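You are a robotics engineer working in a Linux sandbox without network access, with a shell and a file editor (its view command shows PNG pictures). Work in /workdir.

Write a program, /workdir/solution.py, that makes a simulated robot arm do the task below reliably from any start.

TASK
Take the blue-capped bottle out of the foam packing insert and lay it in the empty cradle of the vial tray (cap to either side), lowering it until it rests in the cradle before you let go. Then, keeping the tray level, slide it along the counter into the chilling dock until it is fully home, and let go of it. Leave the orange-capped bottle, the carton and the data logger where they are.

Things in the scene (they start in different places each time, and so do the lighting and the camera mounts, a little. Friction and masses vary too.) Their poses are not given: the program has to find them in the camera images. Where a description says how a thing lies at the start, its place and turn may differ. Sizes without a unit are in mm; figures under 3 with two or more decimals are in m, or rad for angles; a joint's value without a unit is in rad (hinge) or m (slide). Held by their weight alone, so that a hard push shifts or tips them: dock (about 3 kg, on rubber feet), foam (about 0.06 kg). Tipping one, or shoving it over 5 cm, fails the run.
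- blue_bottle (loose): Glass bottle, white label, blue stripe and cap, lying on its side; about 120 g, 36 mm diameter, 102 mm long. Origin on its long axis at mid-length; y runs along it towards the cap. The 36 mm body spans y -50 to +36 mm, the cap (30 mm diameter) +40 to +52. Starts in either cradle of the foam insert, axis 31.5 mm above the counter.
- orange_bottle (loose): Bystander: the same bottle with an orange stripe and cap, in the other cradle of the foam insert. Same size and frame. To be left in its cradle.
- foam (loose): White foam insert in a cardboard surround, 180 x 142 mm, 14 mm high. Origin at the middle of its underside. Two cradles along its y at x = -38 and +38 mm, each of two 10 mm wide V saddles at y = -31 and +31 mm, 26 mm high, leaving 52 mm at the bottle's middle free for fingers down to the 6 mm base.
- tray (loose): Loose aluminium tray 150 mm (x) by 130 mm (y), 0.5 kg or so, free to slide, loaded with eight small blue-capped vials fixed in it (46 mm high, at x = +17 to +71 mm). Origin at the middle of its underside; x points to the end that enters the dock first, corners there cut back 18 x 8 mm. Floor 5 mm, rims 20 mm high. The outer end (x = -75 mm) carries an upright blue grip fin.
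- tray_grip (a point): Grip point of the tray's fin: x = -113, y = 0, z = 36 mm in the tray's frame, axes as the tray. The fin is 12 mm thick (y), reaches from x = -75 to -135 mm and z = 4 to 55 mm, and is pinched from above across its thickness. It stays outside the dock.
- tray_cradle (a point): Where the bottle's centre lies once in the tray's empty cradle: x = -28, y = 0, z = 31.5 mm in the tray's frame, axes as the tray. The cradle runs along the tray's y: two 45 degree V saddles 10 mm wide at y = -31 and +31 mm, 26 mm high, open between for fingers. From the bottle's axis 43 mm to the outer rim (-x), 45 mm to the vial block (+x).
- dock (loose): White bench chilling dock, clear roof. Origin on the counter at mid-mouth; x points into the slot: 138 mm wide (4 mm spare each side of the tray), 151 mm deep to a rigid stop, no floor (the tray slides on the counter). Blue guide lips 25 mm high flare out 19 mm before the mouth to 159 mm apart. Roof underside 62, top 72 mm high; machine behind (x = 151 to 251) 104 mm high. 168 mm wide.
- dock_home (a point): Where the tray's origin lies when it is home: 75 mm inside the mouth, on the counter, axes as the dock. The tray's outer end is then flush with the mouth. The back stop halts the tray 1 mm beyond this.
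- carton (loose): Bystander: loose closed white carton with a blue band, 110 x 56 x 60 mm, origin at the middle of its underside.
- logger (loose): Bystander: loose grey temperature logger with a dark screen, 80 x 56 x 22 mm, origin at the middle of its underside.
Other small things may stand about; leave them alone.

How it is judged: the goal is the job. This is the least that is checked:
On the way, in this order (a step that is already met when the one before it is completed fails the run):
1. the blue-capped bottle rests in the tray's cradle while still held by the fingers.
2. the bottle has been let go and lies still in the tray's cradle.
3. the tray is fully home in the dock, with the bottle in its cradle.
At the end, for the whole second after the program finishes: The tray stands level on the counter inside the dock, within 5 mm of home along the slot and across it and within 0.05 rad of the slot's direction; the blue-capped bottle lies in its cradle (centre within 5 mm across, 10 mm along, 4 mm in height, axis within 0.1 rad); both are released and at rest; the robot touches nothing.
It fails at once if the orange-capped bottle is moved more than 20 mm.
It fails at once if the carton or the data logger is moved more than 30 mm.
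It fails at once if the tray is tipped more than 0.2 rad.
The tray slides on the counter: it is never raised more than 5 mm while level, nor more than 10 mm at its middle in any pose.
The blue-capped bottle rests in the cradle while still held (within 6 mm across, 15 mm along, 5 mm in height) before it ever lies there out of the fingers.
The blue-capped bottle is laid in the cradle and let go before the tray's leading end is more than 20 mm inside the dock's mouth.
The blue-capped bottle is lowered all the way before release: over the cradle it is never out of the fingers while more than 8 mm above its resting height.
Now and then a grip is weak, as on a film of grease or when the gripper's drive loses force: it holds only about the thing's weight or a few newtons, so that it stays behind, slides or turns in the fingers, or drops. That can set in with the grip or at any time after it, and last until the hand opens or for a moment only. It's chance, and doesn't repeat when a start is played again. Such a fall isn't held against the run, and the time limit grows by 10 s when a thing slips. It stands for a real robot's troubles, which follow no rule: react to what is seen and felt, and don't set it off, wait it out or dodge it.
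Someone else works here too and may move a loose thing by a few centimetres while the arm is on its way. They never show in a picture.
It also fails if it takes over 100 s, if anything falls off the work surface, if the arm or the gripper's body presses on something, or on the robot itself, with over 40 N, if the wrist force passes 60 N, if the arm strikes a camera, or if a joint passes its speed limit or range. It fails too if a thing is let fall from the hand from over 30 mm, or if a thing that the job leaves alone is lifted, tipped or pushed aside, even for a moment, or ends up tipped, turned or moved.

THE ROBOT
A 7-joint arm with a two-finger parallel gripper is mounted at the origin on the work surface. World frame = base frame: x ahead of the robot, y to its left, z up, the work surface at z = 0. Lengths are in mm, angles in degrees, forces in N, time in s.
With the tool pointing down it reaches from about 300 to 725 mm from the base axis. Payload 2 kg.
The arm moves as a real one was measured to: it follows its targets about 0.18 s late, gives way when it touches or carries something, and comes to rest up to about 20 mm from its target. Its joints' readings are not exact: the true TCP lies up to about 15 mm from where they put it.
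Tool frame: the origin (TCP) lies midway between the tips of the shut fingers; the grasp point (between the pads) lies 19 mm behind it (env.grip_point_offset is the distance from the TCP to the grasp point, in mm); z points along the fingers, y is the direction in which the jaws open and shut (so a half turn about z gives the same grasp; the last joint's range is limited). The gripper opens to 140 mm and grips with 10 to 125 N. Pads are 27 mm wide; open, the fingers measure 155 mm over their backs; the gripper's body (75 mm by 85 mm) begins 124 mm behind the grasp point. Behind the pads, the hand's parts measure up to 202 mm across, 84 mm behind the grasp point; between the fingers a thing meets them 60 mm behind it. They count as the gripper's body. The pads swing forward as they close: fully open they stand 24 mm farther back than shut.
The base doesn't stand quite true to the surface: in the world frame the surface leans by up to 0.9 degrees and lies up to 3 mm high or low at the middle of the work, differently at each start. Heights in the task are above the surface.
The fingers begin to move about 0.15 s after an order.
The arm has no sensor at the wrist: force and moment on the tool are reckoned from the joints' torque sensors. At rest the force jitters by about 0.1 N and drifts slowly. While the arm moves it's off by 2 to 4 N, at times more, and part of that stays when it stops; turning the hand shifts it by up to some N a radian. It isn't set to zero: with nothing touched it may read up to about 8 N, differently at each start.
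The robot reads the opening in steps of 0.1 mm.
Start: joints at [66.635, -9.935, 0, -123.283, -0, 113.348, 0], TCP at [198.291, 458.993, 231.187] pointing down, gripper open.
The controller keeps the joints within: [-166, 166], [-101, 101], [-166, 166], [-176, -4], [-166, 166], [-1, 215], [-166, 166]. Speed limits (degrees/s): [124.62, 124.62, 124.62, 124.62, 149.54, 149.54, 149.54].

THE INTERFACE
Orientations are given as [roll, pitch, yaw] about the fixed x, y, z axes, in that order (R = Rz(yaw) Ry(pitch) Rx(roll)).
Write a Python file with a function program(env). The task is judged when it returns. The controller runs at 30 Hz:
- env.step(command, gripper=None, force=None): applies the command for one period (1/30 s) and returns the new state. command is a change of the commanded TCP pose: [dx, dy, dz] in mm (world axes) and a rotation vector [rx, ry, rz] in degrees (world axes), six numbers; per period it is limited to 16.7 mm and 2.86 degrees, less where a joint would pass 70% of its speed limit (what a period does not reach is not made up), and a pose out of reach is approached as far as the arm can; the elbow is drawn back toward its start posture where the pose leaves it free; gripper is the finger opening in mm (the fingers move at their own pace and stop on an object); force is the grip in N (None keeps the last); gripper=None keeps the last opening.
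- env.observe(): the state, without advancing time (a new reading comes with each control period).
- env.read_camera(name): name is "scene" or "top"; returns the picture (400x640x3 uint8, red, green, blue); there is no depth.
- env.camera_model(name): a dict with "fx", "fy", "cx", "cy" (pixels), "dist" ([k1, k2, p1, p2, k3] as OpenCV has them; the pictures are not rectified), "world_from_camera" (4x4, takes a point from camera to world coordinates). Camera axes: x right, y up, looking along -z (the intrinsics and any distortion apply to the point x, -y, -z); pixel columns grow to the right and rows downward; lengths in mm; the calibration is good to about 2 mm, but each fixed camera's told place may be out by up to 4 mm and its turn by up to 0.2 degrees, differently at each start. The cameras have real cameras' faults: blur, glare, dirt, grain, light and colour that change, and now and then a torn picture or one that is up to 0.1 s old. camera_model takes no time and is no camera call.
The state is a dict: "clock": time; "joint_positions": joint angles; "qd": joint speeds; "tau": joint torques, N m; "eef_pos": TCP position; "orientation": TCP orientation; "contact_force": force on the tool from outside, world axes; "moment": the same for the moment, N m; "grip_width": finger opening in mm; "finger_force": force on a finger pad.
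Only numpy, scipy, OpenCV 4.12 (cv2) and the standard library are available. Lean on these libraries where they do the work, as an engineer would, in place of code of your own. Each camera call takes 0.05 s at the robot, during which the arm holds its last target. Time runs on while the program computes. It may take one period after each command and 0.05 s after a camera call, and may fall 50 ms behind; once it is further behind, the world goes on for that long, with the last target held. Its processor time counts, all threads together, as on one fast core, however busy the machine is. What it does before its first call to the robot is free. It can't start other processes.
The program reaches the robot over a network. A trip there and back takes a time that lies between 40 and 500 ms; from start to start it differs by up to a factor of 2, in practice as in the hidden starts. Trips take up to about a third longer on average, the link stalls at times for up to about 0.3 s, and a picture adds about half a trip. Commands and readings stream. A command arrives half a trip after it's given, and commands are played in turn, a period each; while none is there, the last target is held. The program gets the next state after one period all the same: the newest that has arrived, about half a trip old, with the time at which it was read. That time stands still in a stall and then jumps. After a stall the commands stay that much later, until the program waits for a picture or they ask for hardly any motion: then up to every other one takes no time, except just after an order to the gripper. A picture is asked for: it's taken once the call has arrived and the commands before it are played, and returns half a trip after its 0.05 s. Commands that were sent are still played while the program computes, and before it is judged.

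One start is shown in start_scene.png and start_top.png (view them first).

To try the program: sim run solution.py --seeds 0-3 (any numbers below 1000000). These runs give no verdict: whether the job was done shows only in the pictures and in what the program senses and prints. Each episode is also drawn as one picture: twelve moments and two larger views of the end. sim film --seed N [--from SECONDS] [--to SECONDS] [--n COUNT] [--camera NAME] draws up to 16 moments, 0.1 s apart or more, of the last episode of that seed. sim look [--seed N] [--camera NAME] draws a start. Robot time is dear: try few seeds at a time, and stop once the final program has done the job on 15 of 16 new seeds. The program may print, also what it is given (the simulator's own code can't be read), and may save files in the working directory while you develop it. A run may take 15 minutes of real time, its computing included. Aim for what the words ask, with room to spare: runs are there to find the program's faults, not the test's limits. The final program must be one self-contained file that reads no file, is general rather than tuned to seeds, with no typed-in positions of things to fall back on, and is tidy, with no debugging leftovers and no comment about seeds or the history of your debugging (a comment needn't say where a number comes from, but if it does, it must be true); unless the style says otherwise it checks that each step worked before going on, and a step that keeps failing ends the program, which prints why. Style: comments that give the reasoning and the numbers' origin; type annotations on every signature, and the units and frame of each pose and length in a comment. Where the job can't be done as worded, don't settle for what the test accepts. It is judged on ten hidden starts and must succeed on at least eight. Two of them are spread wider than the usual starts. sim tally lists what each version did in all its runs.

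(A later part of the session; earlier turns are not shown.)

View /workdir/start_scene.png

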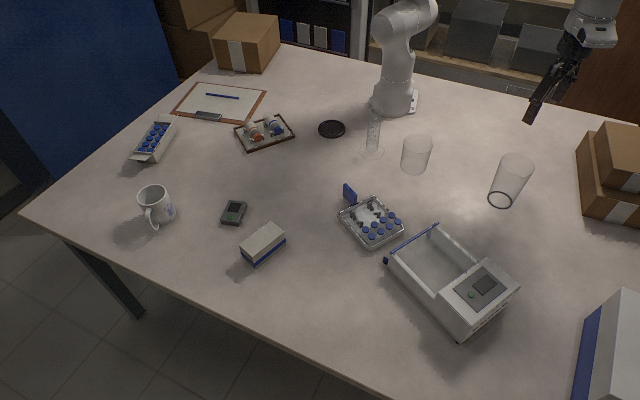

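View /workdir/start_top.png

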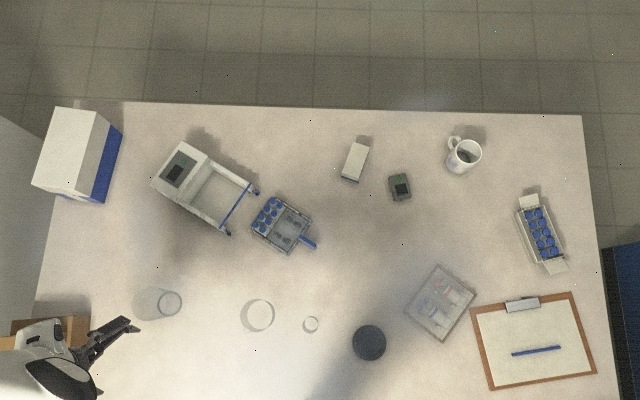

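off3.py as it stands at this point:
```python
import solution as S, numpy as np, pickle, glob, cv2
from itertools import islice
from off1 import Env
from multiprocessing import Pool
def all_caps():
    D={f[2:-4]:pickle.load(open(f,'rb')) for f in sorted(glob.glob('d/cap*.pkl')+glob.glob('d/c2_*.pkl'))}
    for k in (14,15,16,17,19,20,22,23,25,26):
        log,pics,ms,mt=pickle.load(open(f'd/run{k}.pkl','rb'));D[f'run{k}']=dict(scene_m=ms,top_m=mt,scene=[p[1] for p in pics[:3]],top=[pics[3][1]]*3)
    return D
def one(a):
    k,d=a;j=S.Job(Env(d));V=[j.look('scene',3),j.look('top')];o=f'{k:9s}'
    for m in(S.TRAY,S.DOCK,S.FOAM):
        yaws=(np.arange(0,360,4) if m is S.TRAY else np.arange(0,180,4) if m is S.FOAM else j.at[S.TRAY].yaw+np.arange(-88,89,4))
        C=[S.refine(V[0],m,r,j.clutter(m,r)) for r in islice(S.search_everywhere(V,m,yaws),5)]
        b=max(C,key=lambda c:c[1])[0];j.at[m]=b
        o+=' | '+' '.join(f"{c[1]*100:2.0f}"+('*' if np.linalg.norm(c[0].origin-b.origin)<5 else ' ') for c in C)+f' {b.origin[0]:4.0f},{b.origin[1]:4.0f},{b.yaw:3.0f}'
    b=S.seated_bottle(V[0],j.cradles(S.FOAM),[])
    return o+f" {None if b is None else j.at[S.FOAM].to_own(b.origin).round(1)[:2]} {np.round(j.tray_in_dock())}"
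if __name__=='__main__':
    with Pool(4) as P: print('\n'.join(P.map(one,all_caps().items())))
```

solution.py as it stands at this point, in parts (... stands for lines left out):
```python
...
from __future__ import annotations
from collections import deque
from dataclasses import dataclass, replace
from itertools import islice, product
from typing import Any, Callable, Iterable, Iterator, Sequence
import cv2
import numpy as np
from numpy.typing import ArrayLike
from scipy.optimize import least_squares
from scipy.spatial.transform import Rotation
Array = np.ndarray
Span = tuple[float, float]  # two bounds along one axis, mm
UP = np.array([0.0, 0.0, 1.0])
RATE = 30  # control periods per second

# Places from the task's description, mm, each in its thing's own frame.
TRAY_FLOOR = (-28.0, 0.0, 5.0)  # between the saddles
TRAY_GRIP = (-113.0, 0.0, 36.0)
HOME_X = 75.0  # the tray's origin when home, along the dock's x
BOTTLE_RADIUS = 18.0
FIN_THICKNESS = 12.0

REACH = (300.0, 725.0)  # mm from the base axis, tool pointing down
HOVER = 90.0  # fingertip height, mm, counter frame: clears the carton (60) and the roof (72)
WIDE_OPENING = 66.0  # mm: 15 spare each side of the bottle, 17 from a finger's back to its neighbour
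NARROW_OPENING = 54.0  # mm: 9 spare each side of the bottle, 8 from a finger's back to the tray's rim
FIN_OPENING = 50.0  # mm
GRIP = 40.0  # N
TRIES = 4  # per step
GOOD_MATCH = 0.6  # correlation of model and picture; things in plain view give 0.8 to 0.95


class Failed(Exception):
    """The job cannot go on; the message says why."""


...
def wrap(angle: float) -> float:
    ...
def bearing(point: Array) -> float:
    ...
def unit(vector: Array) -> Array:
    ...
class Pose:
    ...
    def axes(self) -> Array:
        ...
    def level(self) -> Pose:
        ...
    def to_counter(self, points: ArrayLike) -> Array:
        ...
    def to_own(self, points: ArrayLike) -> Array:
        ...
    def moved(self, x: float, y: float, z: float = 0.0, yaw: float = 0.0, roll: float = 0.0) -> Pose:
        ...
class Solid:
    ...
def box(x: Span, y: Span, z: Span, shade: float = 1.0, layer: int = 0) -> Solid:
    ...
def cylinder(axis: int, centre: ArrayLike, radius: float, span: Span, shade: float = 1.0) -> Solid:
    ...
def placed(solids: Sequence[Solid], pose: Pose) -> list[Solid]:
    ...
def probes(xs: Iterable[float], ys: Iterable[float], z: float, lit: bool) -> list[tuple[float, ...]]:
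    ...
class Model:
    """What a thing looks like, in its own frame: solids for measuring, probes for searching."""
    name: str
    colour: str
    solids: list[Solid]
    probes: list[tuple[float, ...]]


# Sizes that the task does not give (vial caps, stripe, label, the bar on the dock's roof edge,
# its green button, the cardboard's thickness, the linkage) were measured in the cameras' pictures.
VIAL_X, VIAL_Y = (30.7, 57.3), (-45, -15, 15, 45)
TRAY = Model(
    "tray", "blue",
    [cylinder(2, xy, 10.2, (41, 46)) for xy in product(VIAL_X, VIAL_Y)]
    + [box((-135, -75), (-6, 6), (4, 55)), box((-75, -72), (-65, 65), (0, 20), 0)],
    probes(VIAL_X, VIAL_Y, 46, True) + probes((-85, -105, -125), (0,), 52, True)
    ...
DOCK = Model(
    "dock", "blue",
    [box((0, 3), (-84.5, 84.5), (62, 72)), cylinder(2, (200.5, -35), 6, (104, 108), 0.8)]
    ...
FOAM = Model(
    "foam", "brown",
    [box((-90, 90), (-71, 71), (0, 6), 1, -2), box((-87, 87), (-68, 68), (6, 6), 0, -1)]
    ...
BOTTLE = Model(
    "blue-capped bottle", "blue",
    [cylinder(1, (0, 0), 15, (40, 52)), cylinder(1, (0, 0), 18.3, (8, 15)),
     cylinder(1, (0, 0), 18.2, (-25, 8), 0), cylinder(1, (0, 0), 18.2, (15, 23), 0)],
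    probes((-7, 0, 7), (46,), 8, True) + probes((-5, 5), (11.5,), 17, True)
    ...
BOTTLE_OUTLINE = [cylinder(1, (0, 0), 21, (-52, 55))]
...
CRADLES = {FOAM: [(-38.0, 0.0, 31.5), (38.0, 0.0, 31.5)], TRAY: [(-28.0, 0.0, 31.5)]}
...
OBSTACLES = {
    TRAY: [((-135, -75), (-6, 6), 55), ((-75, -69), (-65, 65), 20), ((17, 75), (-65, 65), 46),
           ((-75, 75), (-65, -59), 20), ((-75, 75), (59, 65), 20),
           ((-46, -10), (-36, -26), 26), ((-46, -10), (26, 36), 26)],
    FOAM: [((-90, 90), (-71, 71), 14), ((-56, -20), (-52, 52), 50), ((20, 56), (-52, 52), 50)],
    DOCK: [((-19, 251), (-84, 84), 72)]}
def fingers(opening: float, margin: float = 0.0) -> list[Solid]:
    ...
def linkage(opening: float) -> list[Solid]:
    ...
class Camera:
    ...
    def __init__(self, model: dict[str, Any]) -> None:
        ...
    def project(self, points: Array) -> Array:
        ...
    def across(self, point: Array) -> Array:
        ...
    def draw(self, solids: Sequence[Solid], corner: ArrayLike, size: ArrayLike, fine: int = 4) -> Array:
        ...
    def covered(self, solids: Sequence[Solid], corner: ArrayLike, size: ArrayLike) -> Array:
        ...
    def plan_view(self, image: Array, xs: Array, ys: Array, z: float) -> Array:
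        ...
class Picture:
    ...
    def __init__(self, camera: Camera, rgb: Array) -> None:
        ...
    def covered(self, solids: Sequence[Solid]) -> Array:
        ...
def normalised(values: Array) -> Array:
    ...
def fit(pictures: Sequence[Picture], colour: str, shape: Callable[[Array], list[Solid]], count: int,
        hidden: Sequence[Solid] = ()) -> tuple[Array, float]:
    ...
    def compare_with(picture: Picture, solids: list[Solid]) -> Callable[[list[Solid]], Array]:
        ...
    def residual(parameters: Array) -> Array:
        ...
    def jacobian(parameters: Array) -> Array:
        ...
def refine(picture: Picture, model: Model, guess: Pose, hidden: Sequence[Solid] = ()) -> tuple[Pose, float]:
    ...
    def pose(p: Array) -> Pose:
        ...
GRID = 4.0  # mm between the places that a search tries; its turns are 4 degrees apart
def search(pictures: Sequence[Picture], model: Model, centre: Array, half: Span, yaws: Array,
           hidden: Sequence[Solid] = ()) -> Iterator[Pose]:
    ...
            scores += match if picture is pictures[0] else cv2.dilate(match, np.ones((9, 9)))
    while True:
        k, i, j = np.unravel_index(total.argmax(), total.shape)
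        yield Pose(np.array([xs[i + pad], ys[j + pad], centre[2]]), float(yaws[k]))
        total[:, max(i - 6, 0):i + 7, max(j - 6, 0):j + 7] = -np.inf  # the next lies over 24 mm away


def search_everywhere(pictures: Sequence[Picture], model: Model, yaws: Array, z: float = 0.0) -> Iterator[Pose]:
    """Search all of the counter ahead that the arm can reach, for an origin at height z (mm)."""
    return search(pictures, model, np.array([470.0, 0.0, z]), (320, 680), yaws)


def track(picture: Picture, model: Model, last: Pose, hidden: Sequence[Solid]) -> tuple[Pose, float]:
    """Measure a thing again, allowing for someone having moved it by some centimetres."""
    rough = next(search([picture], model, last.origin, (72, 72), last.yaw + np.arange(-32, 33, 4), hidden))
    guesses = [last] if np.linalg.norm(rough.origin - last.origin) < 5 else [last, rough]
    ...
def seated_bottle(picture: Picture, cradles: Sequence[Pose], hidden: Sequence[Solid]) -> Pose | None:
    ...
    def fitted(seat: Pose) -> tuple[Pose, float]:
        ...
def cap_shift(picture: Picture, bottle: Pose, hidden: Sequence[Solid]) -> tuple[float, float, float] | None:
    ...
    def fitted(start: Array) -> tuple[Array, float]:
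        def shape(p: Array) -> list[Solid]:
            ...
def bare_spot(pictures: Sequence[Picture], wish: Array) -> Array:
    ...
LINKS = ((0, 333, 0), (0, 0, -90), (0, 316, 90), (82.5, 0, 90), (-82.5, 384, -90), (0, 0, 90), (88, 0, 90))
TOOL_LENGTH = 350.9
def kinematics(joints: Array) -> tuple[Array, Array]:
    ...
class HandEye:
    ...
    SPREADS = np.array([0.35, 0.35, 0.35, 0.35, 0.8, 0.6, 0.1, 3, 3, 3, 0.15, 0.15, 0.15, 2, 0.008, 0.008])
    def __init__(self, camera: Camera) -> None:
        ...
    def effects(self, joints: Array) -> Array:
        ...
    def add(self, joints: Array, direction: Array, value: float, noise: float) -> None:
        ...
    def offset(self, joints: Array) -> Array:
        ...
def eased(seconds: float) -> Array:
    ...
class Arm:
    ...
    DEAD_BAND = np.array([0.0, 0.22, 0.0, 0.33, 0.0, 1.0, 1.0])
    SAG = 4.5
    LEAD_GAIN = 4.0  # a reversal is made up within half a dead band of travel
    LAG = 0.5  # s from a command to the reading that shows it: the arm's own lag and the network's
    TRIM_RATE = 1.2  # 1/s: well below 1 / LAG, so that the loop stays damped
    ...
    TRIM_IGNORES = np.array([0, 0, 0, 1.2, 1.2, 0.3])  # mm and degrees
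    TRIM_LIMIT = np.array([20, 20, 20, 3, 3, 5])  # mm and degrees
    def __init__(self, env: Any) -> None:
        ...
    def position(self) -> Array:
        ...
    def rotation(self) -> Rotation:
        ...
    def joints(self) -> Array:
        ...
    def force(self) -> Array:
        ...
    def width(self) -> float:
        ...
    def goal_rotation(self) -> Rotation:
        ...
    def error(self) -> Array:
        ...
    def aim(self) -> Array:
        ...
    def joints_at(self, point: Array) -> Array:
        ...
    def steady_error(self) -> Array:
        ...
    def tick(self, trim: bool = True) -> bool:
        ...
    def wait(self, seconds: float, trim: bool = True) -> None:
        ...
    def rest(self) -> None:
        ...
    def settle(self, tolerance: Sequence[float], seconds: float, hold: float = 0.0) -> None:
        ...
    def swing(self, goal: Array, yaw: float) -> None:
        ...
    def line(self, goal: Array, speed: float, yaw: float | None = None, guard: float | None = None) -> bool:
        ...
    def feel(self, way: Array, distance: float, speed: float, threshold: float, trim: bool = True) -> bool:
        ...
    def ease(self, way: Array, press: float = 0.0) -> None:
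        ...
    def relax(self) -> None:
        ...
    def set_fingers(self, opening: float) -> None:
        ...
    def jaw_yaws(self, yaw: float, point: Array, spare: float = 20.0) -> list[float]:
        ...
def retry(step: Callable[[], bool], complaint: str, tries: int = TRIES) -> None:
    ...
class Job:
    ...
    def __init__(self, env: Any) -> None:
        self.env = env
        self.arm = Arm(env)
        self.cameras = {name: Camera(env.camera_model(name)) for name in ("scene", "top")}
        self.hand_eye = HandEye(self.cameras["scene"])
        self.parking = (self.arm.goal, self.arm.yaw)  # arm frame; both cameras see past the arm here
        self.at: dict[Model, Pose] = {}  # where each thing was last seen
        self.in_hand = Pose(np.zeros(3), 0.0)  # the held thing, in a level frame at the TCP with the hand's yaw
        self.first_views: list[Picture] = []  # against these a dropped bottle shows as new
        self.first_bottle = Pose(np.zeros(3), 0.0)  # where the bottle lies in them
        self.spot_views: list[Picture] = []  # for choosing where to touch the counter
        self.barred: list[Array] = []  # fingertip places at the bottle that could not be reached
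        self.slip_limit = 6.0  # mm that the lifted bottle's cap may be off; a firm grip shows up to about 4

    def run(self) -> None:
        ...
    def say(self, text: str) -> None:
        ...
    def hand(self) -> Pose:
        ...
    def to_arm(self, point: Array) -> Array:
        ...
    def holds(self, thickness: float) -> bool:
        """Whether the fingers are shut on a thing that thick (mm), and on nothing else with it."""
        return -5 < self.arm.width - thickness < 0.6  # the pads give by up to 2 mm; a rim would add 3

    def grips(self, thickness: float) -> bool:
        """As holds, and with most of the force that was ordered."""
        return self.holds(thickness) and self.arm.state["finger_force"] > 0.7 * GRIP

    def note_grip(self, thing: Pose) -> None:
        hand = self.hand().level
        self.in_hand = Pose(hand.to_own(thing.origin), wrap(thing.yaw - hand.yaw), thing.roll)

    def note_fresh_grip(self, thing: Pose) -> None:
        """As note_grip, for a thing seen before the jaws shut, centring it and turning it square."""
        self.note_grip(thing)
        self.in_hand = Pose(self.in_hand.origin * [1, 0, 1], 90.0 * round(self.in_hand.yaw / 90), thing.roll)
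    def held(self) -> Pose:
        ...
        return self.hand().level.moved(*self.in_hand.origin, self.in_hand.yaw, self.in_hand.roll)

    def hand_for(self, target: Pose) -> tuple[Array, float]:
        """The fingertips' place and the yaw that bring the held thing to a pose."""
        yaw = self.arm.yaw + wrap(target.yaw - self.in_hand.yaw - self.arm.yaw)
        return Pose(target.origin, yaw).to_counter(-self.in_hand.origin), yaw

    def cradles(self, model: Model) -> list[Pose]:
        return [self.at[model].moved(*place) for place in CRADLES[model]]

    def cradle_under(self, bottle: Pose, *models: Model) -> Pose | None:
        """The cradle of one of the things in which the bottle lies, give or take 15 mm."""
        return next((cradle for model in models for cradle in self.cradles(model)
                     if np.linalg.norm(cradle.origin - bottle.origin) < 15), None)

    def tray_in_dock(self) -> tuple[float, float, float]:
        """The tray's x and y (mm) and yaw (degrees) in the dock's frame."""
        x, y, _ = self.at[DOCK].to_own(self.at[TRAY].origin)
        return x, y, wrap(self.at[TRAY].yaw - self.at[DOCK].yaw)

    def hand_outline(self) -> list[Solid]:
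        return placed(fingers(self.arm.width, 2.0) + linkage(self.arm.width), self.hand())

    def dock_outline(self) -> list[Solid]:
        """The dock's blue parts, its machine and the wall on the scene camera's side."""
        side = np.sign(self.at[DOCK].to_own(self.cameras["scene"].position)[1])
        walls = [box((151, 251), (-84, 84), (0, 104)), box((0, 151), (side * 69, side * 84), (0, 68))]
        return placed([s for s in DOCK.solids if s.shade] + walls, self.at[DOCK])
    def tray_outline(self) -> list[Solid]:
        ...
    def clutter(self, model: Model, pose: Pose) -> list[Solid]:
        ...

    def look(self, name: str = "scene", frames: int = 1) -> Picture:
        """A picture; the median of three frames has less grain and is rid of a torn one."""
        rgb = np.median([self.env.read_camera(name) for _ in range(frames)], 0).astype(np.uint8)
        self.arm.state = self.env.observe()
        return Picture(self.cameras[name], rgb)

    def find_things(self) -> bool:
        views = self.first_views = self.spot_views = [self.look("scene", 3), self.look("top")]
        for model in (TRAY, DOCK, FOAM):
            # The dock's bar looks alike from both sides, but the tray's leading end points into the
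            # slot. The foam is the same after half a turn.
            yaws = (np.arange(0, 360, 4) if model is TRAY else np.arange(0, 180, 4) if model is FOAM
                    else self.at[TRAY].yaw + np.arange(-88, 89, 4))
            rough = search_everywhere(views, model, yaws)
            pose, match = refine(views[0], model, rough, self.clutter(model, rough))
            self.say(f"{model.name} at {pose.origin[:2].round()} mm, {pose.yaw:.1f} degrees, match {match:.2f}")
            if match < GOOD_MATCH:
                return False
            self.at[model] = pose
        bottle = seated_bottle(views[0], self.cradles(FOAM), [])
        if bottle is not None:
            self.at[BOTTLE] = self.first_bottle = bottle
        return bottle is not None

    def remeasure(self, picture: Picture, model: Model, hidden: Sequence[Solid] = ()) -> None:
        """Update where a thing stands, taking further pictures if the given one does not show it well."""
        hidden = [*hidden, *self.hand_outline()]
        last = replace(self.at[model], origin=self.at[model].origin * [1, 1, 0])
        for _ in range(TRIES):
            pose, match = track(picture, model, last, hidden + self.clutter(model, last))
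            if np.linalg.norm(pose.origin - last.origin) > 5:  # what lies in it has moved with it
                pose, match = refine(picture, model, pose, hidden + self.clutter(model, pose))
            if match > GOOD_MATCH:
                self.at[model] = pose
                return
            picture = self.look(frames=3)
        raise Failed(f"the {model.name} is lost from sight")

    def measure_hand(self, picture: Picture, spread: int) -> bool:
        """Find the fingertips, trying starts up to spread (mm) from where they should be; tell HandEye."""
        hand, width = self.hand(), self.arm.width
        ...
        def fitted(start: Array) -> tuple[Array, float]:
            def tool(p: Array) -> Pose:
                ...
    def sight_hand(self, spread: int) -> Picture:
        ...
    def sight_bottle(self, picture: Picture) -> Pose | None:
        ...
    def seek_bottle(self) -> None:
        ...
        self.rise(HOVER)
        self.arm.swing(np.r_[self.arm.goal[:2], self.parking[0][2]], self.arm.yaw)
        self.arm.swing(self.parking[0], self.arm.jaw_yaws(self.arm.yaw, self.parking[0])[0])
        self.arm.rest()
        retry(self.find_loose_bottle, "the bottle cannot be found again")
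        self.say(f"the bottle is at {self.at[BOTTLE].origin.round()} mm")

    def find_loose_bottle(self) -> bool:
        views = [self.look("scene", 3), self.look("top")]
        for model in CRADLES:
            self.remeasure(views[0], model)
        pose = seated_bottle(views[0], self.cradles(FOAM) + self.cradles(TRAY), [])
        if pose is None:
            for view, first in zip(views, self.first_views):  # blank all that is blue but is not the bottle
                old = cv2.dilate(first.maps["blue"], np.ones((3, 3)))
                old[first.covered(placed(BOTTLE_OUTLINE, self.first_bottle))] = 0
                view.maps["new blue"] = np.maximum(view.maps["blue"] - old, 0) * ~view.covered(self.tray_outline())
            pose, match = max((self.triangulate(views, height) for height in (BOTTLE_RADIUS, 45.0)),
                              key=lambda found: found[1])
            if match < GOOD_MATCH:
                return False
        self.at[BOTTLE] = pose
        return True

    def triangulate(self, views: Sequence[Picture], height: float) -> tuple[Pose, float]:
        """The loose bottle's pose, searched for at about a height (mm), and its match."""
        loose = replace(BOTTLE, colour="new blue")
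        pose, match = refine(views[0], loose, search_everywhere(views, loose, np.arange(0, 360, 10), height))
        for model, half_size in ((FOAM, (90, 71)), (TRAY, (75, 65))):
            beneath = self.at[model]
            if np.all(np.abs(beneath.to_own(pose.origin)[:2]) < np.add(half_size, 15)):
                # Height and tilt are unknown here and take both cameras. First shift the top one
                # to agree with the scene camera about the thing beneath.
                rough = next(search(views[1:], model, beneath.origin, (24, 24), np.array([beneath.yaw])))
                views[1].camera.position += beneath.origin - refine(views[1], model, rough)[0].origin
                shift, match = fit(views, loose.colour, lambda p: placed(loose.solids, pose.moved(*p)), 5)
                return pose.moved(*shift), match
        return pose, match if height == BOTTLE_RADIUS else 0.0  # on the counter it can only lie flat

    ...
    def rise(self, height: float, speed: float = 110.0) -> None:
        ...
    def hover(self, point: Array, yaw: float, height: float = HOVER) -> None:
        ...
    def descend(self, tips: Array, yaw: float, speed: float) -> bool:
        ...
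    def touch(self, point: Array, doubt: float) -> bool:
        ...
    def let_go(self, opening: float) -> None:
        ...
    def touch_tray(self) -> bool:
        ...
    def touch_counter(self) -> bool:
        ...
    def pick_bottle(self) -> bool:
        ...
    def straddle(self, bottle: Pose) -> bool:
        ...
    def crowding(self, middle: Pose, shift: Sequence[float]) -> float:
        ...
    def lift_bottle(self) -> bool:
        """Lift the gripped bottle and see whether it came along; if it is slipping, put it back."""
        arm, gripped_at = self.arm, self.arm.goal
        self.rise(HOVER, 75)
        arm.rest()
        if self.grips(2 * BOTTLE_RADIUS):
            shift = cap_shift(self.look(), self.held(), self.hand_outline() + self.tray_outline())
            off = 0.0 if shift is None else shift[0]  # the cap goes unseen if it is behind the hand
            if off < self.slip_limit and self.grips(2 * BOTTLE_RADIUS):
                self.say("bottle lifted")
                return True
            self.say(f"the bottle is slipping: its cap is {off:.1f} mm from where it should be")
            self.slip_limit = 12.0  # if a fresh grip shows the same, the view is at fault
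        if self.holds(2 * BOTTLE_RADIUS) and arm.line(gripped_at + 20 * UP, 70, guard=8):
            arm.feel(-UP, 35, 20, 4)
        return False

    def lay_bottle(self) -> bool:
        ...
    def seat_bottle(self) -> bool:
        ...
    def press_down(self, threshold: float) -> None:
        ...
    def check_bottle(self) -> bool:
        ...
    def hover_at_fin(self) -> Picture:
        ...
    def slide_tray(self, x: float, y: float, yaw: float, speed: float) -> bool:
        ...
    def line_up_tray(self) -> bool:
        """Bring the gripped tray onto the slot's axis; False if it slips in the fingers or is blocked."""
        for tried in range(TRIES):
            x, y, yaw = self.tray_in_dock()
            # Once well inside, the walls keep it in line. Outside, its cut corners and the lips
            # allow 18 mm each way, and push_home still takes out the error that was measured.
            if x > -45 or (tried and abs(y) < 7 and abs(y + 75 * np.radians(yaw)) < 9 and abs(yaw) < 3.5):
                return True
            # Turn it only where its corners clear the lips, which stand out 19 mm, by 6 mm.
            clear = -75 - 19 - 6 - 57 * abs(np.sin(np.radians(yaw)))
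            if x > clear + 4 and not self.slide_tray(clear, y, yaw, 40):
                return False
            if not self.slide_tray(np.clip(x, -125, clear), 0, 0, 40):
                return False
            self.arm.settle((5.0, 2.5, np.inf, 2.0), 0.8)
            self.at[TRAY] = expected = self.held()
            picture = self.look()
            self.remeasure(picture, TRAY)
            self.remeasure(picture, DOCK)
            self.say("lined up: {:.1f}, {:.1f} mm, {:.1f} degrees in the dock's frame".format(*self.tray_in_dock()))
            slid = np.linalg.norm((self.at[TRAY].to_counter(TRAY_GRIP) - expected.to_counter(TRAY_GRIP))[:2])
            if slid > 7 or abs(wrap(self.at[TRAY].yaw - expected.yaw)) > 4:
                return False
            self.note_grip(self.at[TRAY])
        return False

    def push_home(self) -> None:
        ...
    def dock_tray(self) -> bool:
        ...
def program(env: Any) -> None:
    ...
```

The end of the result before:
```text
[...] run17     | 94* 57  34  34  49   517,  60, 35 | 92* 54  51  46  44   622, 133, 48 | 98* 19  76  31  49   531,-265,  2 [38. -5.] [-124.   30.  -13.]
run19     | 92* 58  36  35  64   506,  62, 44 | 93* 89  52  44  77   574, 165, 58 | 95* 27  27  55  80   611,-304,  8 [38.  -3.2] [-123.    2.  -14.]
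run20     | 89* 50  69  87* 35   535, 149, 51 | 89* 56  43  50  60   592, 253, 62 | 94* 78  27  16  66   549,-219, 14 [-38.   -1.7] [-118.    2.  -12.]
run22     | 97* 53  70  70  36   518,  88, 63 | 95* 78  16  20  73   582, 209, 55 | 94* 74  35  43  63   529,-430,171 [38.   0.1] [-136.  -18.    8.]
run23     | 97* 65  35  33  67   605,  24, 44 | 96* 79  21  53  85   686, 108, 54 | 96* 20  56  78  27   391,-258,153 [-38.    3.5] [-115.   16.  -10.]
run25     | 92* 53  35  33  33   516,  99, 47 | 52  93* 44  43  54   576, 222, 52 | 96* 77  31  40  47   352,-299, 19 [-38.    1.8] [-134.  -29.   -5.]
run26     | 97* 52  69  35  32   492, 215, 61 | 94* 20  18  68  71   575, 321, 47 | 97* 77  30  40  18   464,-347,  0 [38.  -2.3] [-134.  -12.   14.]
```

```bash
cd /workdir && export OMP_NUM_THREADS=1; cat > p12.py <<'E'
s=open('solution.py').read()
def R(a,b):
    global s
    assert s.count(a)==1,(s.count(a),a)
    s=s.replace(a,b)
R('''z: float = 0.0) -> Iterator[Pose]:
    """Search all of the counter ahead that the arm can reach, for an origin at height z (mm)."""
    return search(pictures, model, np.array([470.0, 0.0, z]), (320, 680), yaws)
''','''z: float = 0.0) -> list[Pose]:
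    """The four best rough poses on all of the counter ahead, for an origin at height z (mm)."""
    return list(islice(search(pictures, model, np.array([470.0, 0.0, z]), (320, 680), yaws), 4))
''')
a=s.index("    def find_things(");b=s.index("    def remeasure(")
s=s[:a]+'''    def find_things(self) -> bool:
        views = self.first_views = self.spot_views = [self.look("scene", 3), self.look("top")]
        trays = self.confirmed(TRAY, search_everywhere(views, TRAY, np.arange(0, 360, 4)))
        if not trays:
            return False
        tray = self.at[TRAY] = trays[0]
        # The dock's bar looks alike from both sides, and like any blue edge. But the tray's leading
        # end points into the slot, so the counter just ahead of it is tried first.
        yaws = tray.yaw + np.arange(-88, 89, 4)
        ahead = next(search(views, DOCK, tray.to_counter([150, 0, 0]), (120, 120), yaws))
        docks = self.confirmed(DOCK, [ahead, *search_everywhere(views, DOCK, yaws)])
        # The foam is the same after half a turn. The bottle in it tells it from other brown frames.
        for foam in self.confirmed(FOAM, search_everywhere(views, FOAM, np.arange(0, 180, 4))):
            bottle = seated_bottle(views[0], [foam.moved(*place) for place in CRADLES[FOAM]], [])
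            if docks and bottle:
                self.at.update({DOCK: docks[0], FOAM: foam, BOTTLE: bottle})
                self.first_bottle = bottle
                for model, pose in self.at.items():
                    self.say(f"{model.name} at {pose.origin[:2].round()} mm, {pose.yaw:.1f} degrees")
                return True
        return False

    def confirmed(self, model: Model, roughs: Sequence[Pose]) -> list[Pose]:
        """Those rough poses that the full model confirms in the first view, measured, the likeliest first."""
        found = [refine(self.first_views[0], model, rough, self.clutter(model, rough)) for rough in roughs]
        # A look-alike can match almost as well as the thing, so the order of the search counts too.
        order = np.argsort([0.04 * rank - match for rank, (_, match) in enumerate(found)])
        return [found[k][0] for k in order if found[k][1] > GOOD_MATCH]

'''+s[b:]
R('''        pose, match = refine(views[0], loose, search_everywhere(views, loose, np.arange(0, 360, 10), height))
''','''        roughs = search_everywhere(views, loose, np.arange(0, 360, 10), height)
        pose, match = max((refine(views[0], loose, rough) for rough in roughs[:2]), key=lambda found: found[1])
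''')
open('solution.py','w').write(s)
E
python3 p12.py; cat > off4.py <<'E'
from off3 import *
import time,io,contextlib
def one(a):
    k,d=a;t=time.process_time();j=S.Job(Env(d))
    with contextlib.redirect_stdout(io.StringIO()): ok=j.find_things()
    t=time.process_time()-t
    if not ok: return k+' FAIL',None
    b=j.at[S.BOTTLE];sp=S.bare_spot(j.spot_views,b.origin+100*S.unit(j.at[S.TRAY].origin-b.origin))
    im=d['top'][0][:,:,::-1].copy();c=j.cameras['top']
    cv2.circle(im,tuple(c.project(sp)[0].astype(int)),19,(0,0,255))
    for m,col in((S.DOCK,(0,255,0)),(S.TRAY,(0,255,255)),(S.BOTTLE,(255,0,255))): cv2.circle(im,tuple(c.project(j.at[m].origin)[0].astype(int)),4,col,-1)
    return f"{k:9s} {t:.2f} {np.round(j.tray_in_dock())} {j.at[S.FOAM].origin[:2].round()}",cv2.resize(im[110:370,170:510],None,fx=.7,fy=.7,interpolation=cv2.INTER_AREA)
if __name__=='__main__':
    with Pool(4) as P: r=P.map(one,all_caps().items())
    print('\n'.join(x[0] for x in r));I=[x[1] for x in r if x[1] is not None];I+=[I[0]*0]*(-len(I)%8)
    cv2.imwrite('z.png',np.vstack([np.hstack(I[i:i+8]) for i in range(0,len(I),8)]))
E
python3 off4.py | paste - -
```

View /workdir/z.png

```text
c2_10186  2.68 [-117.  -27.    8.] [ 500. -216.]	c2_13664  2.10 [-126.   17.   12.] [ 454. -279.]
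c2_13724  2.30 [-122.  -30.   15.] [ 424. -255.]	c2_15775  2.17 [-134.   28.    9.] [ 440. -304.]
c2_21151  3.83 [-133.  -20.   14.] [ 410. -146.]	c2_23384  2.43 [-123.   16.   -9.] [ 428. -257.]
c2_23685  2.21 [-127.   15.   14.] [ 546. -339.]	c2_24341  2.00 [-125.  -17.   -8.] [ 478. -280.]
c2_25136  2.49 [-126.   17.    2.] [ 536. -273.]	c2_26037  1.79 [-131.    8.    1.] [ 543. -261.]
c2_26702  2.15 [-118.  -23.  -12.] [ 485. -154.]	c2_3113   2.27 [-120.   21.  -13.] [ 449. -338.]
c2_31211  3.01 [-126.  -16.   -5.] [ 573. -347.]	c2_31220  2.17 [-122.    1.   11.] [ 365. -225.]
c2_33729  2.03 [-133.  -31.   12.] [ 489. -354.]	c2_35100  2.21 [-132.   21.   -6.] [ 507. -330.]
c2_36779  2.80 [-127.  -22.    7.] [ 477. -374.]	c2_37475  2.14 [-122.   26.    5.] [ 621. -257.]
c2_38083  2.03 [-130.   -3.  -15.] [ 361. -375.]	c2_38922  1.81 [-134.   11.    5.] [ 619. -234.]
c2_39057  2.14 [-124.   27.  -16.] [ 474. -278.]	c2_41269  2.09 [-124.   -9.    1.] [ 423. -279.]
c2_43051  2.14 [-134.   -4.  -13.] [ 438. -351.]	c2_46214  2.12 [-123.   22.   -0.] [ 471. -230.]
c2_46560  2.22 [-122.   27.   -7.] [ 468. -330.]	c2_5448   2.06 [-120.   -9.    3.] [ 446. -231.]
c2_6918   1.97 [-120.  -22.    7.] [ 458. -354.]	c2_7610   2.16 [-119.  -31.  -11.] [ 426. -320.]
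c2_8873   2.13 [-116.  -12.   11.] [ 600. -197.]	c2_98965  2.21 [-118.  -29.   -0.] [ 392. -287.]
cap0      1.92 [-119.   25.    7.] [ 549. -251.]	cap1      1.79 [-130.   -4.   -4.] [ 573. -296.]
cap10     2.32 [-125.  -22.   10.] [ 439. -334.]	cap11     2.79 [-131.   24.  -13.] [ 518. -365.]
cap2      2.73 [-122.   14.  -16.] [ 570. -235.]	cap3      2.94 [-133.   -7.  -12.] [ 455. -285.]
cap4      2.13 [-124.   -7.  -11.] [ 544. -345.]	cap5      2.71 [-134.   -6.  -16.] [ 453. -321.]
cap6      2.91 [-116.    7.   -6.] [ 504. -312.]	cap7      3.03 [-129.   21.   10.] [ 568. -361.]
cap8      2.09 [-119.   -7.   -5.] [ 431. -387.]	cap9      3.06 [-122.   24.   13.] [ 531. -363.]
run14     2.48 [-122.   20.  -10.] [ 597. -293.]	run15     2.97 [-127.   29.   10.] [ 510. -196.]
run16     2.02 [-128.  -27.   14.] [ 542. -250.]	run17     2.91 [-124.   30.  -13.] [ 531. -265.]
run19     2.87 [-123.    2.  -14.] [ 611. -304.]	run20     2.67 [-118.    1.  -12.] [ 549. -219.]
run22     2.76 [-136.  -18.    9.] [ 529. -430.]	run23     2.42 [-115.   16.  -10.] [ 391. -258.]
run25     1.99 [-134.  -29.   -5.] [ 352. -299.]	run26     2.41 [-134.  -12.   14.] [ 464. -347.]
```

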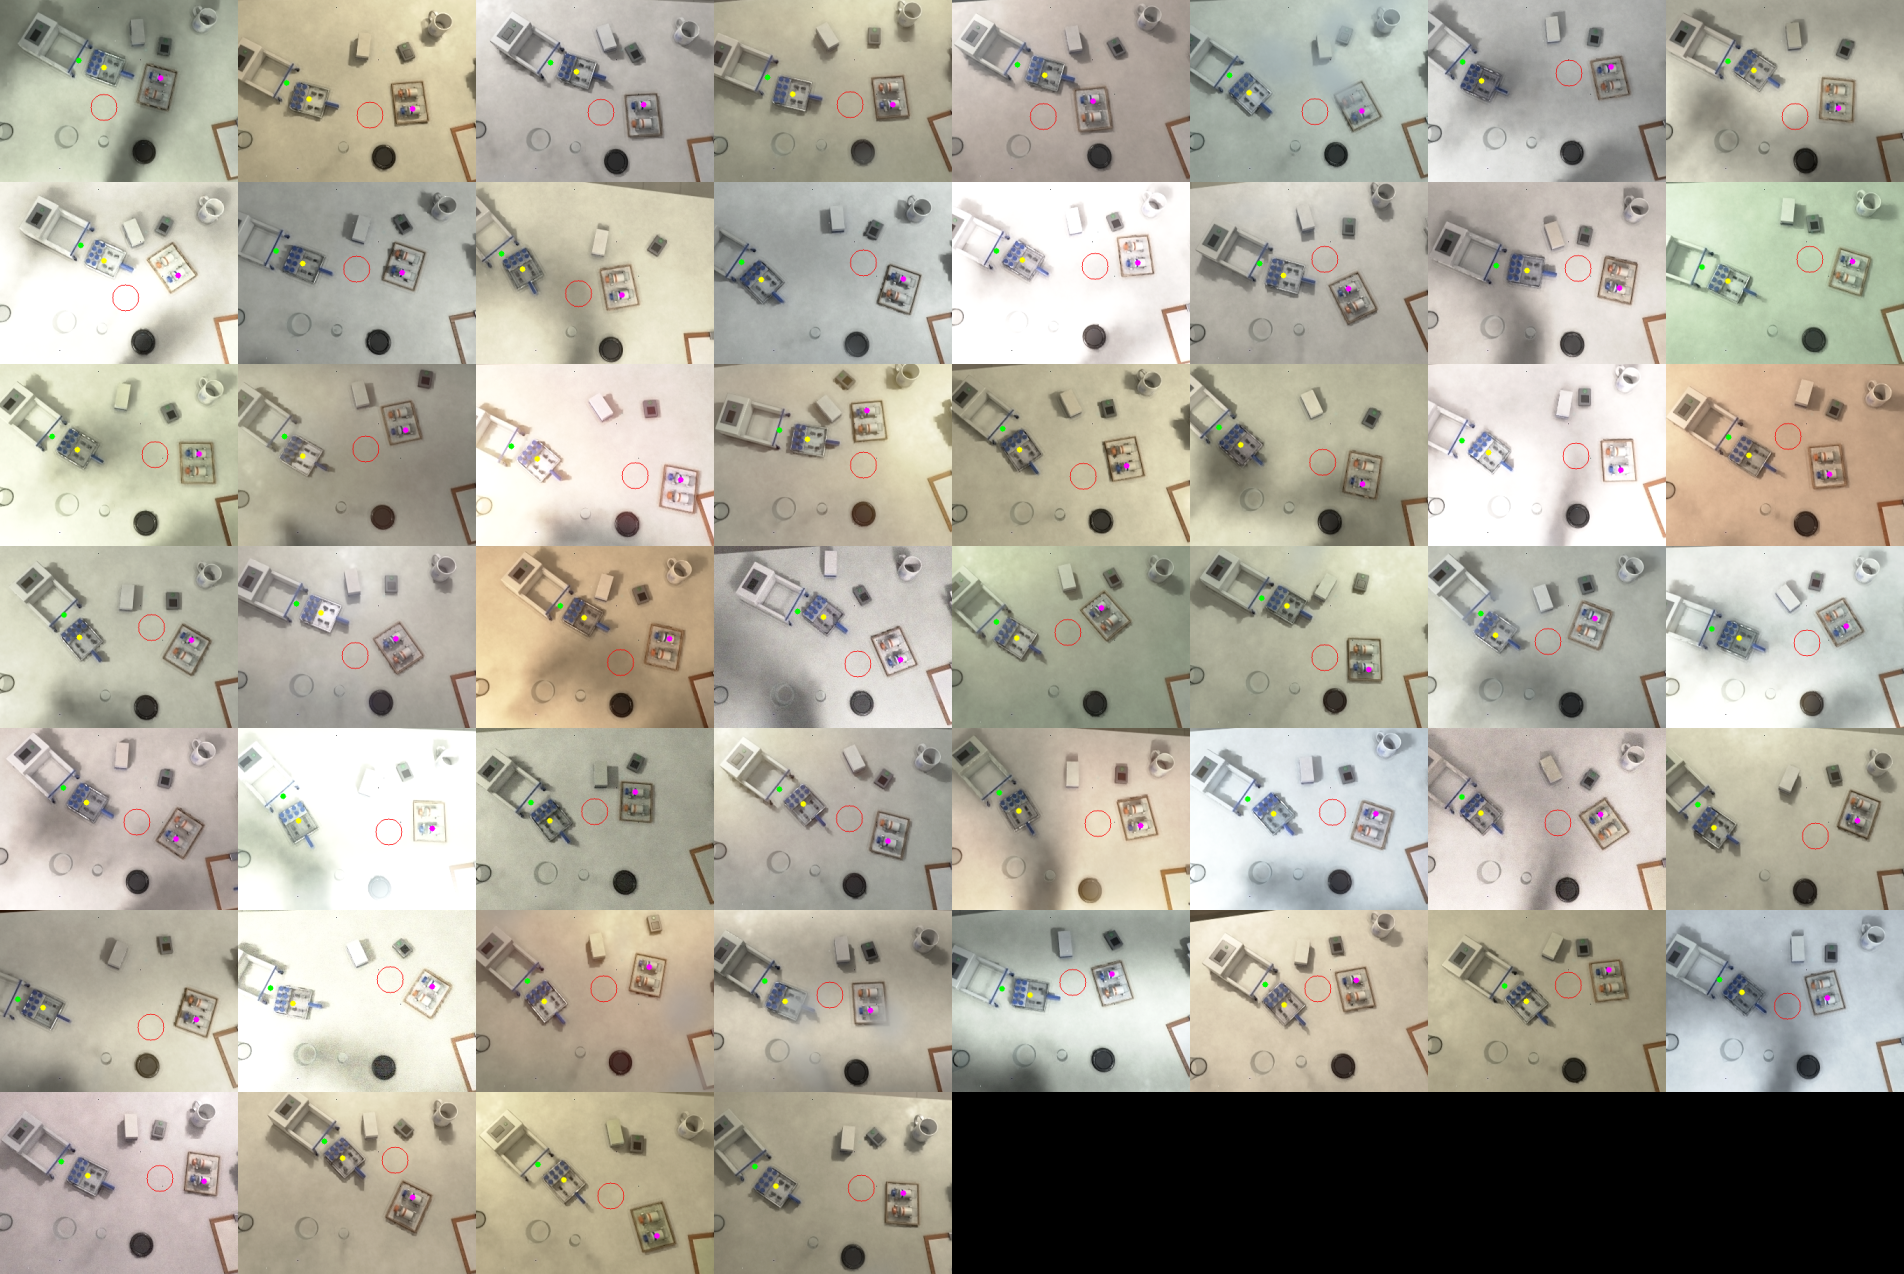

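```bash
cd /workdir && export OMP_NUM_THREADS=1; cat > off5.py <<'E'
from off3 import *
import io,contextlib
D=all_caps();I=[]
for k in('c2_21151','c2_38922','c2_98965','c2_25136','c2_7610','c2_10186'):
    d=D[k];j=S.Job(Env(d))
    with contextlib.redirect_stdout(io.StringIO()): j.find_things()
    T=j.at[S.TRAY];c=j.cameras['top'];r=next(S.search(j.first_views[1:],S.TRAY,T.origin,(24,24),np.array([T.yaw])));c.position+=T.origin-S.refine(j.first_views[1],S.TRAY,r)[0].origin
    xs=T.origin[0]+np.arange(220,-260,-1.);ys=T.origin[1]+np.arange(160,-320,-1.)
    im=np.ascontiguousarray(c.plan_view(d['top'][0],xs,ys,55.)[:,:,::-1])
    px=lambda P:np.array([[ys[0]-p[1],xs[0]-p[0]] for p in P]).astype(np.int32)
    for P,col in((T,(0,0,255)),(j.at[S.DOCK].moved(-118,0),(0,200,0))):
        for x,y in(((-75,75),65),((-135,-75),6),((-127,-99),33)):
            cv2.polylines(im,[px(P.to_counter([(x[0],-y,0),(x[1],-y,0),(x[1],y,0),(x[0],y,0)]))],True,col)
    I.append(im)
cv2.imwrite('z.png',np.vstack([np.hstack(I[:3]),np.hstack(I[3:])]))
E
python3 off5.py
```

View /workdir/z.png

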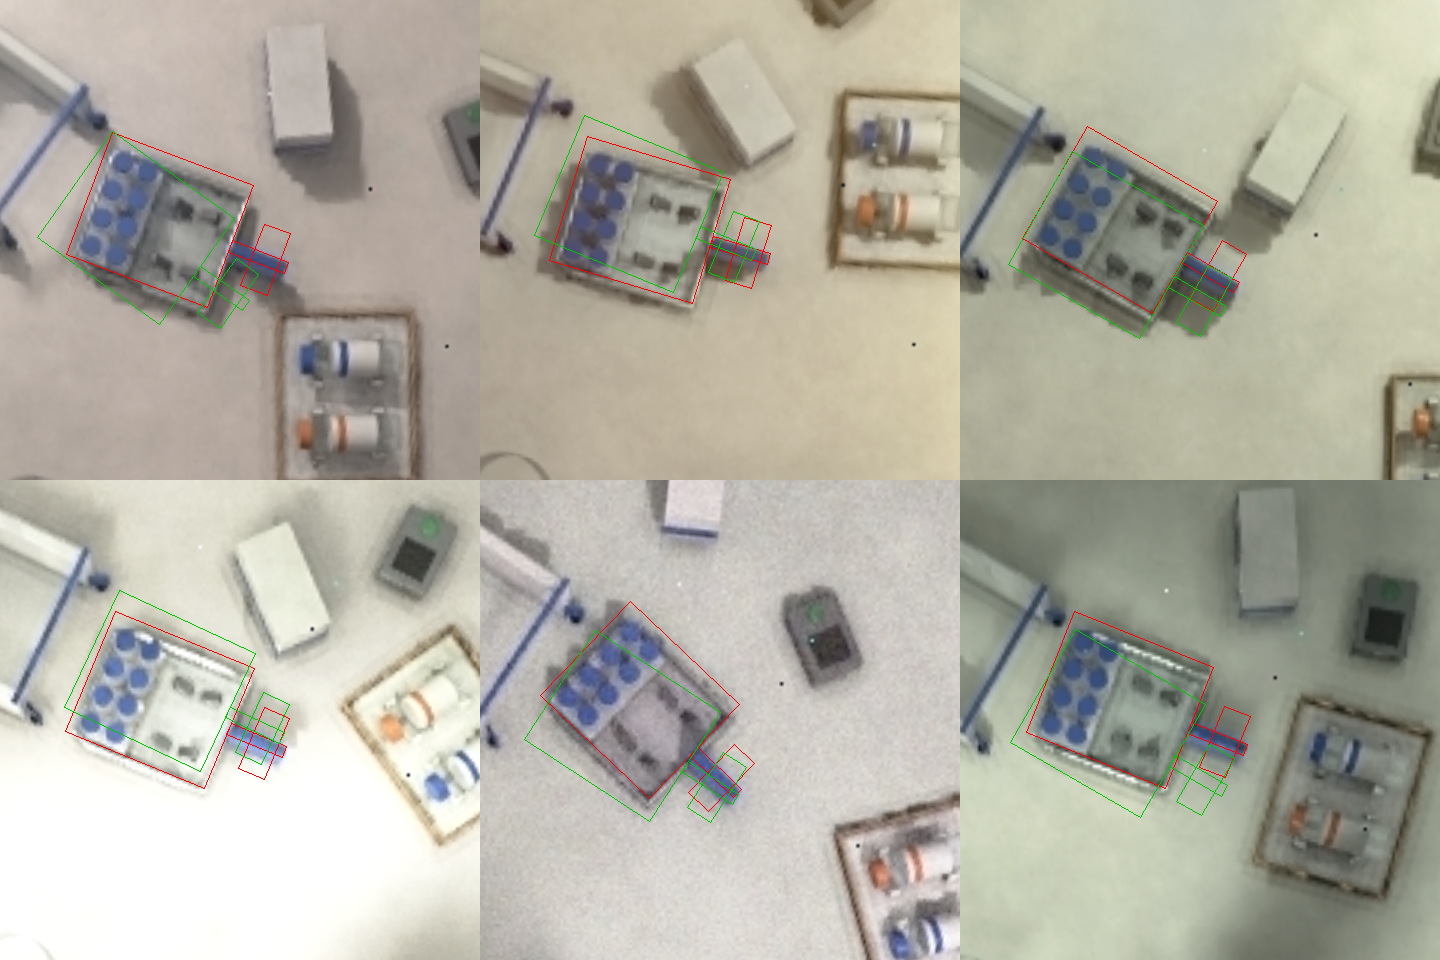

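```bash
cd /workdir && export OMP_NUM_THREADS=1; cat > p13.py <<'E'
s=open('solution.py').read()
def R(a,b):
    global s
    assert s.count(a)==1,(s.count(a),a)
    s=s.replace(a,b)
R("FIN_OPENING = 50.0  # mm\n","FIN_OPENING = 44.0  # mm: 16 spare each side of the fin\n")
R("things in plain view give 0.8 to 0.95","things in plain view give about 0.8 or more")
R('''            # Turn it only where its corners clear the lips, which stand out 19 mm, by 6 mm.
''','''            # Turn it where its corners clear the lips, which stand out 19 mm, by 6 to 10 mm: no
            # farther back, since other things may stand close behind it.
''')
R("np.clip(x, -125, clear)","np.clip(x, clear - 4, clear)")
R('''        if self.holds(2 * BOTTLE_RADIUS) and arm.line(gripped_at''','''        if arm.width > 5 and arm.line(gripped_at''')
R('''BOTTLE_RADIUS = 18.0
FIN_THICKNESS = 12.0
''','''BOTTLE_RADIUS = 18.0  # mm
FIN_THICKNESS = 12.0  # mm
''')
R("# Sizes that the task does not give","# All in mm, own frame. Sizes that the task does not give")
R('''(vial caps, stripe, label, the bar on the dock's roof edge,
# its green button, the cardboard's thickness, the linkage) were measured in the cameras' pictures.''','''(vial caps, stripe, label, the bar on the dock's
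# roof edge, its green button, the cardboard's thickness, the linkage) were measured in the cameras' pictures.''')
R('''        self.at: dict[Model, Pose] = {}  # where each thing was last seen''','''        self.at: dict[Model, Pose] = {}  # where each thing was last known to be''')
R('''    def note_grip(self, thing: Pose) -> None:
''','''    def note_grip(self, thing: Pose) -> None:
        """Remember how a thing at this pose lies in the hand."""
''')
R('''    def cradles(self, model: Model) -> list[Pose]:
''','''    def cradles(self, model: Model) -> list[Pose]:
        """The poses of a bottle seated in each of a thing's cradles."""
''')
R('''    def hand_outline(self) -> list[Solid]:
''','''    def hand_outline(self) -> list[Solid]:
        """What the hand hides, with 2 mm to spare about the fingers."""
''')
R('''    def find_things(self) -> bool:
''','''    def find_things(self) -> bool:
        """Search both views for the tray, the dock, the foam and the bottle; False if one is missing."""
''')
R('''    def find_loose_bottle(self) -> bool:
''','''    def find_loose_bottle(self) -> bool:
        """Look for the bottle in the cradles, then for whatever is newly blue; False if it is not seen."""
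''')
open('solution.py','w').write(s)
E
python3 p13.py; python3 - <<'E'
import ast,re
s=open('solution.py').read();t=ast.parse(s)
for n in ast.walk(t):
    if isinstance(n,ast.FunctionDef):
        if n.returns is None or any(a.annotation is None and a.arg!='self' for a in n.args.args+([n.args.vararg] if n.args.vararg else [])): print('ann',n.name)
        if len(re.findall(r'\b'+n.name+r'\b',s))<2 and not n.name.startswith('__'): print('unused',n.name)
for n in t.body:
    if isinstance(n,(ast.Import,ast.ImportFrom)):
        for a in n.names:
            if len(re.findall(r'\b'+(a.asname or a.name)+r'\b',s))<2: print('imp',a.name)
    if isinstance(n,ast.Assign) and isinstance(n.targets[0],ast.Name) and len(re.findall(r'\b'+n.targets[0].id+r'\b',s))<2: print('const',n.targets[0].id)
print(max(map(len,s.splitlines())),len(s.splitlines()),re.findall('(?i)seed|debug',s))
E
sim run solution.py --seeds 100-103
```

```text
unused program
imp annotations
118 1266 []
seed 100: ran (59.0 s, 4.15 s of it while the program computed)
  peaks (forces smoothed over 0.04 s; joint_speed as a share of its limit): {'wrist_N': 8.45, 'joint_speed': 0.64}
  printed:
      1.3 s  tray at [493. 174.] mm, 59.4 degrees
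      1.3 s  dock at [576. 255.] mm, 47.1 degrees
      1.3 s  foam at [ 548. -432.] mm, 1.4 degrees
      1.3 s  blue-capped bottle at [ 510. -435.] mm, 1.4 degrees
     18.6 s  the fingertips are [-4.9  5.4 -3.2] mm from their reading
     28.7 s  bottle lifted
     36.8 s  bottle down: hand 0.9 mm high, cap 2.2 mm along and 1.6 mm aside
     41.1 s  the bottle lies [0.  0.6 0. ] mm from the cradle's middle
     47.8 s  lined up: -111.9, -8.7 mm, -1.8 degrees in the dock's frame
     48.9 s  lined up: -110.2, -1.5 mm, -0.3 degrees in the dock's frame
     57.5 s  let go: the tray is -0.5 mm along, 1.1 mm across and -0.9 degrees from home
    done
seed 101: ran (56.77 s, 4.15 s of it while the program computed)
  peaks (forces smoothed over 0.04 s; joint_speed as a share of its limit): {'wrist_N': 11.51, 'joint_speed': 0.64}
  printed:
      1.6 s  tray at [593.  35.] mm, 54.8 degrees
      1.6 s  dock at [678. 134.] mm, 59.8 degrees
      1.6 s  foam at [ 509. -316.] mm, 4.5 degrees
      1.6 s  blue-capped bottle at [ 471. -326.] mm, 4.5 degrees
     19.8 s  the fingertips are [2.8 7.3 1.7] mm from their reading
     28.3 s  bottle lifted
     36.6 s  bottle down: hand -1.5 mm high, cap 4.4 mm along and 1.0 mm aside
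     40.6 s  the bottle lies [ 0.  -4.3  0. ] mm from the cradle's middle
     46.7 s  lined up: -112.9, -2.1 mm, -1.0 degrees in the dock's frame
     55.1 s  let go: the tray is -0.8 mm along, -2.6 mm across and -0.4 degrees from home
    done
seed 102: ran (56.47 s, 3.88 s of it while the program computed)
  peaks (forces smoothed over 0.04 s; joint_speed as a share of its limit): {'wrist_N': 8.85, 'joint_speed': 0.65}
  printed:
      1.3 s  tray at [536. 163.] mm, 54.7 degrees
      1.3 s  dock at [606. 262.] mm, 53.1 degrees
      1.3 s  foam at [ 494. -407.] mm, 155.5 degrees
      1.3 s  blue-capped bottle at [ 458. -394.] mm, 335.5 degrees
     18.2 s  the fingertips are [-0.3  9.9  0.7] mm from their reading
     28.8 s  bottle lifted
     36.1 s  bottle down: hand 1.6 mm high, cap 2.7 mm along and 0.1 mm aside
     40.0 s  the bottle lies [ 0.  -1.7  0. ] mm from the cradle's middle
     45.5 s  lined up: -109.5, -8.5 mm, -1.7 degrees in the dock's frame
     46.7 s  lined up: -104.5, -2.5 mm, -0.2 degrees in the dock's frame
     54.7 s  let go: the tray is -1.0 mm along, 0.4 mm across and -0.8 degrees from home
    done
seed 103: ran (58.38 s, 3.65 s of it while the program computed)
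  peaks (forces smoothed over 0.04 s; joint_speed as a share of its limit): {'wrist_N': 9.59, 'joint_speed': 0.63}
  printed:
      1.7 s  tray at [537.  15.] mm, 70.3 degrees
      1.7 s  dock at [563. 133.] mm, 65.8 degrees
      1.7 s  foam at [ 549. -358.] mm, 168.1 degrees
      1.7 s  blue-capped bottle at [ 585. -371.] mm, 348.1 degrees
     17.6 s  the fingertips are [-0.7  4.4 -0.5] mm from their reading
     28.4 s  bottle lifted
     36.0 s  bottle down: hand 1.2 mm high, cap -2.3 mm along and 0.1 mm aside
     40.0 s  the bottle lies [-0.   1.3  0. ] mm from the cradle's middle
     46.3 s  lined up: -109.9, -11.8 mm, -2.2 degrees in the dock's frame
     47.7 s  lined up: -106.0, -1.3 mm, -0.0 degrees in the dock's frame
     56.8 s  let go: the tray is -1.2 mm along, 2.1 mm across and -0.6 degrees from home
    done
seed 100 drawn, picture: /workdir/pics/film_75_100.png
seed 101 drawn, picture: /workdir/pics/film_75_101.png
seed 102 drawn, picture: /workdir/pics/film_75_102.png
seed 103 drawn, picture: /workdir/pics/film_75_103.png
4 run
```

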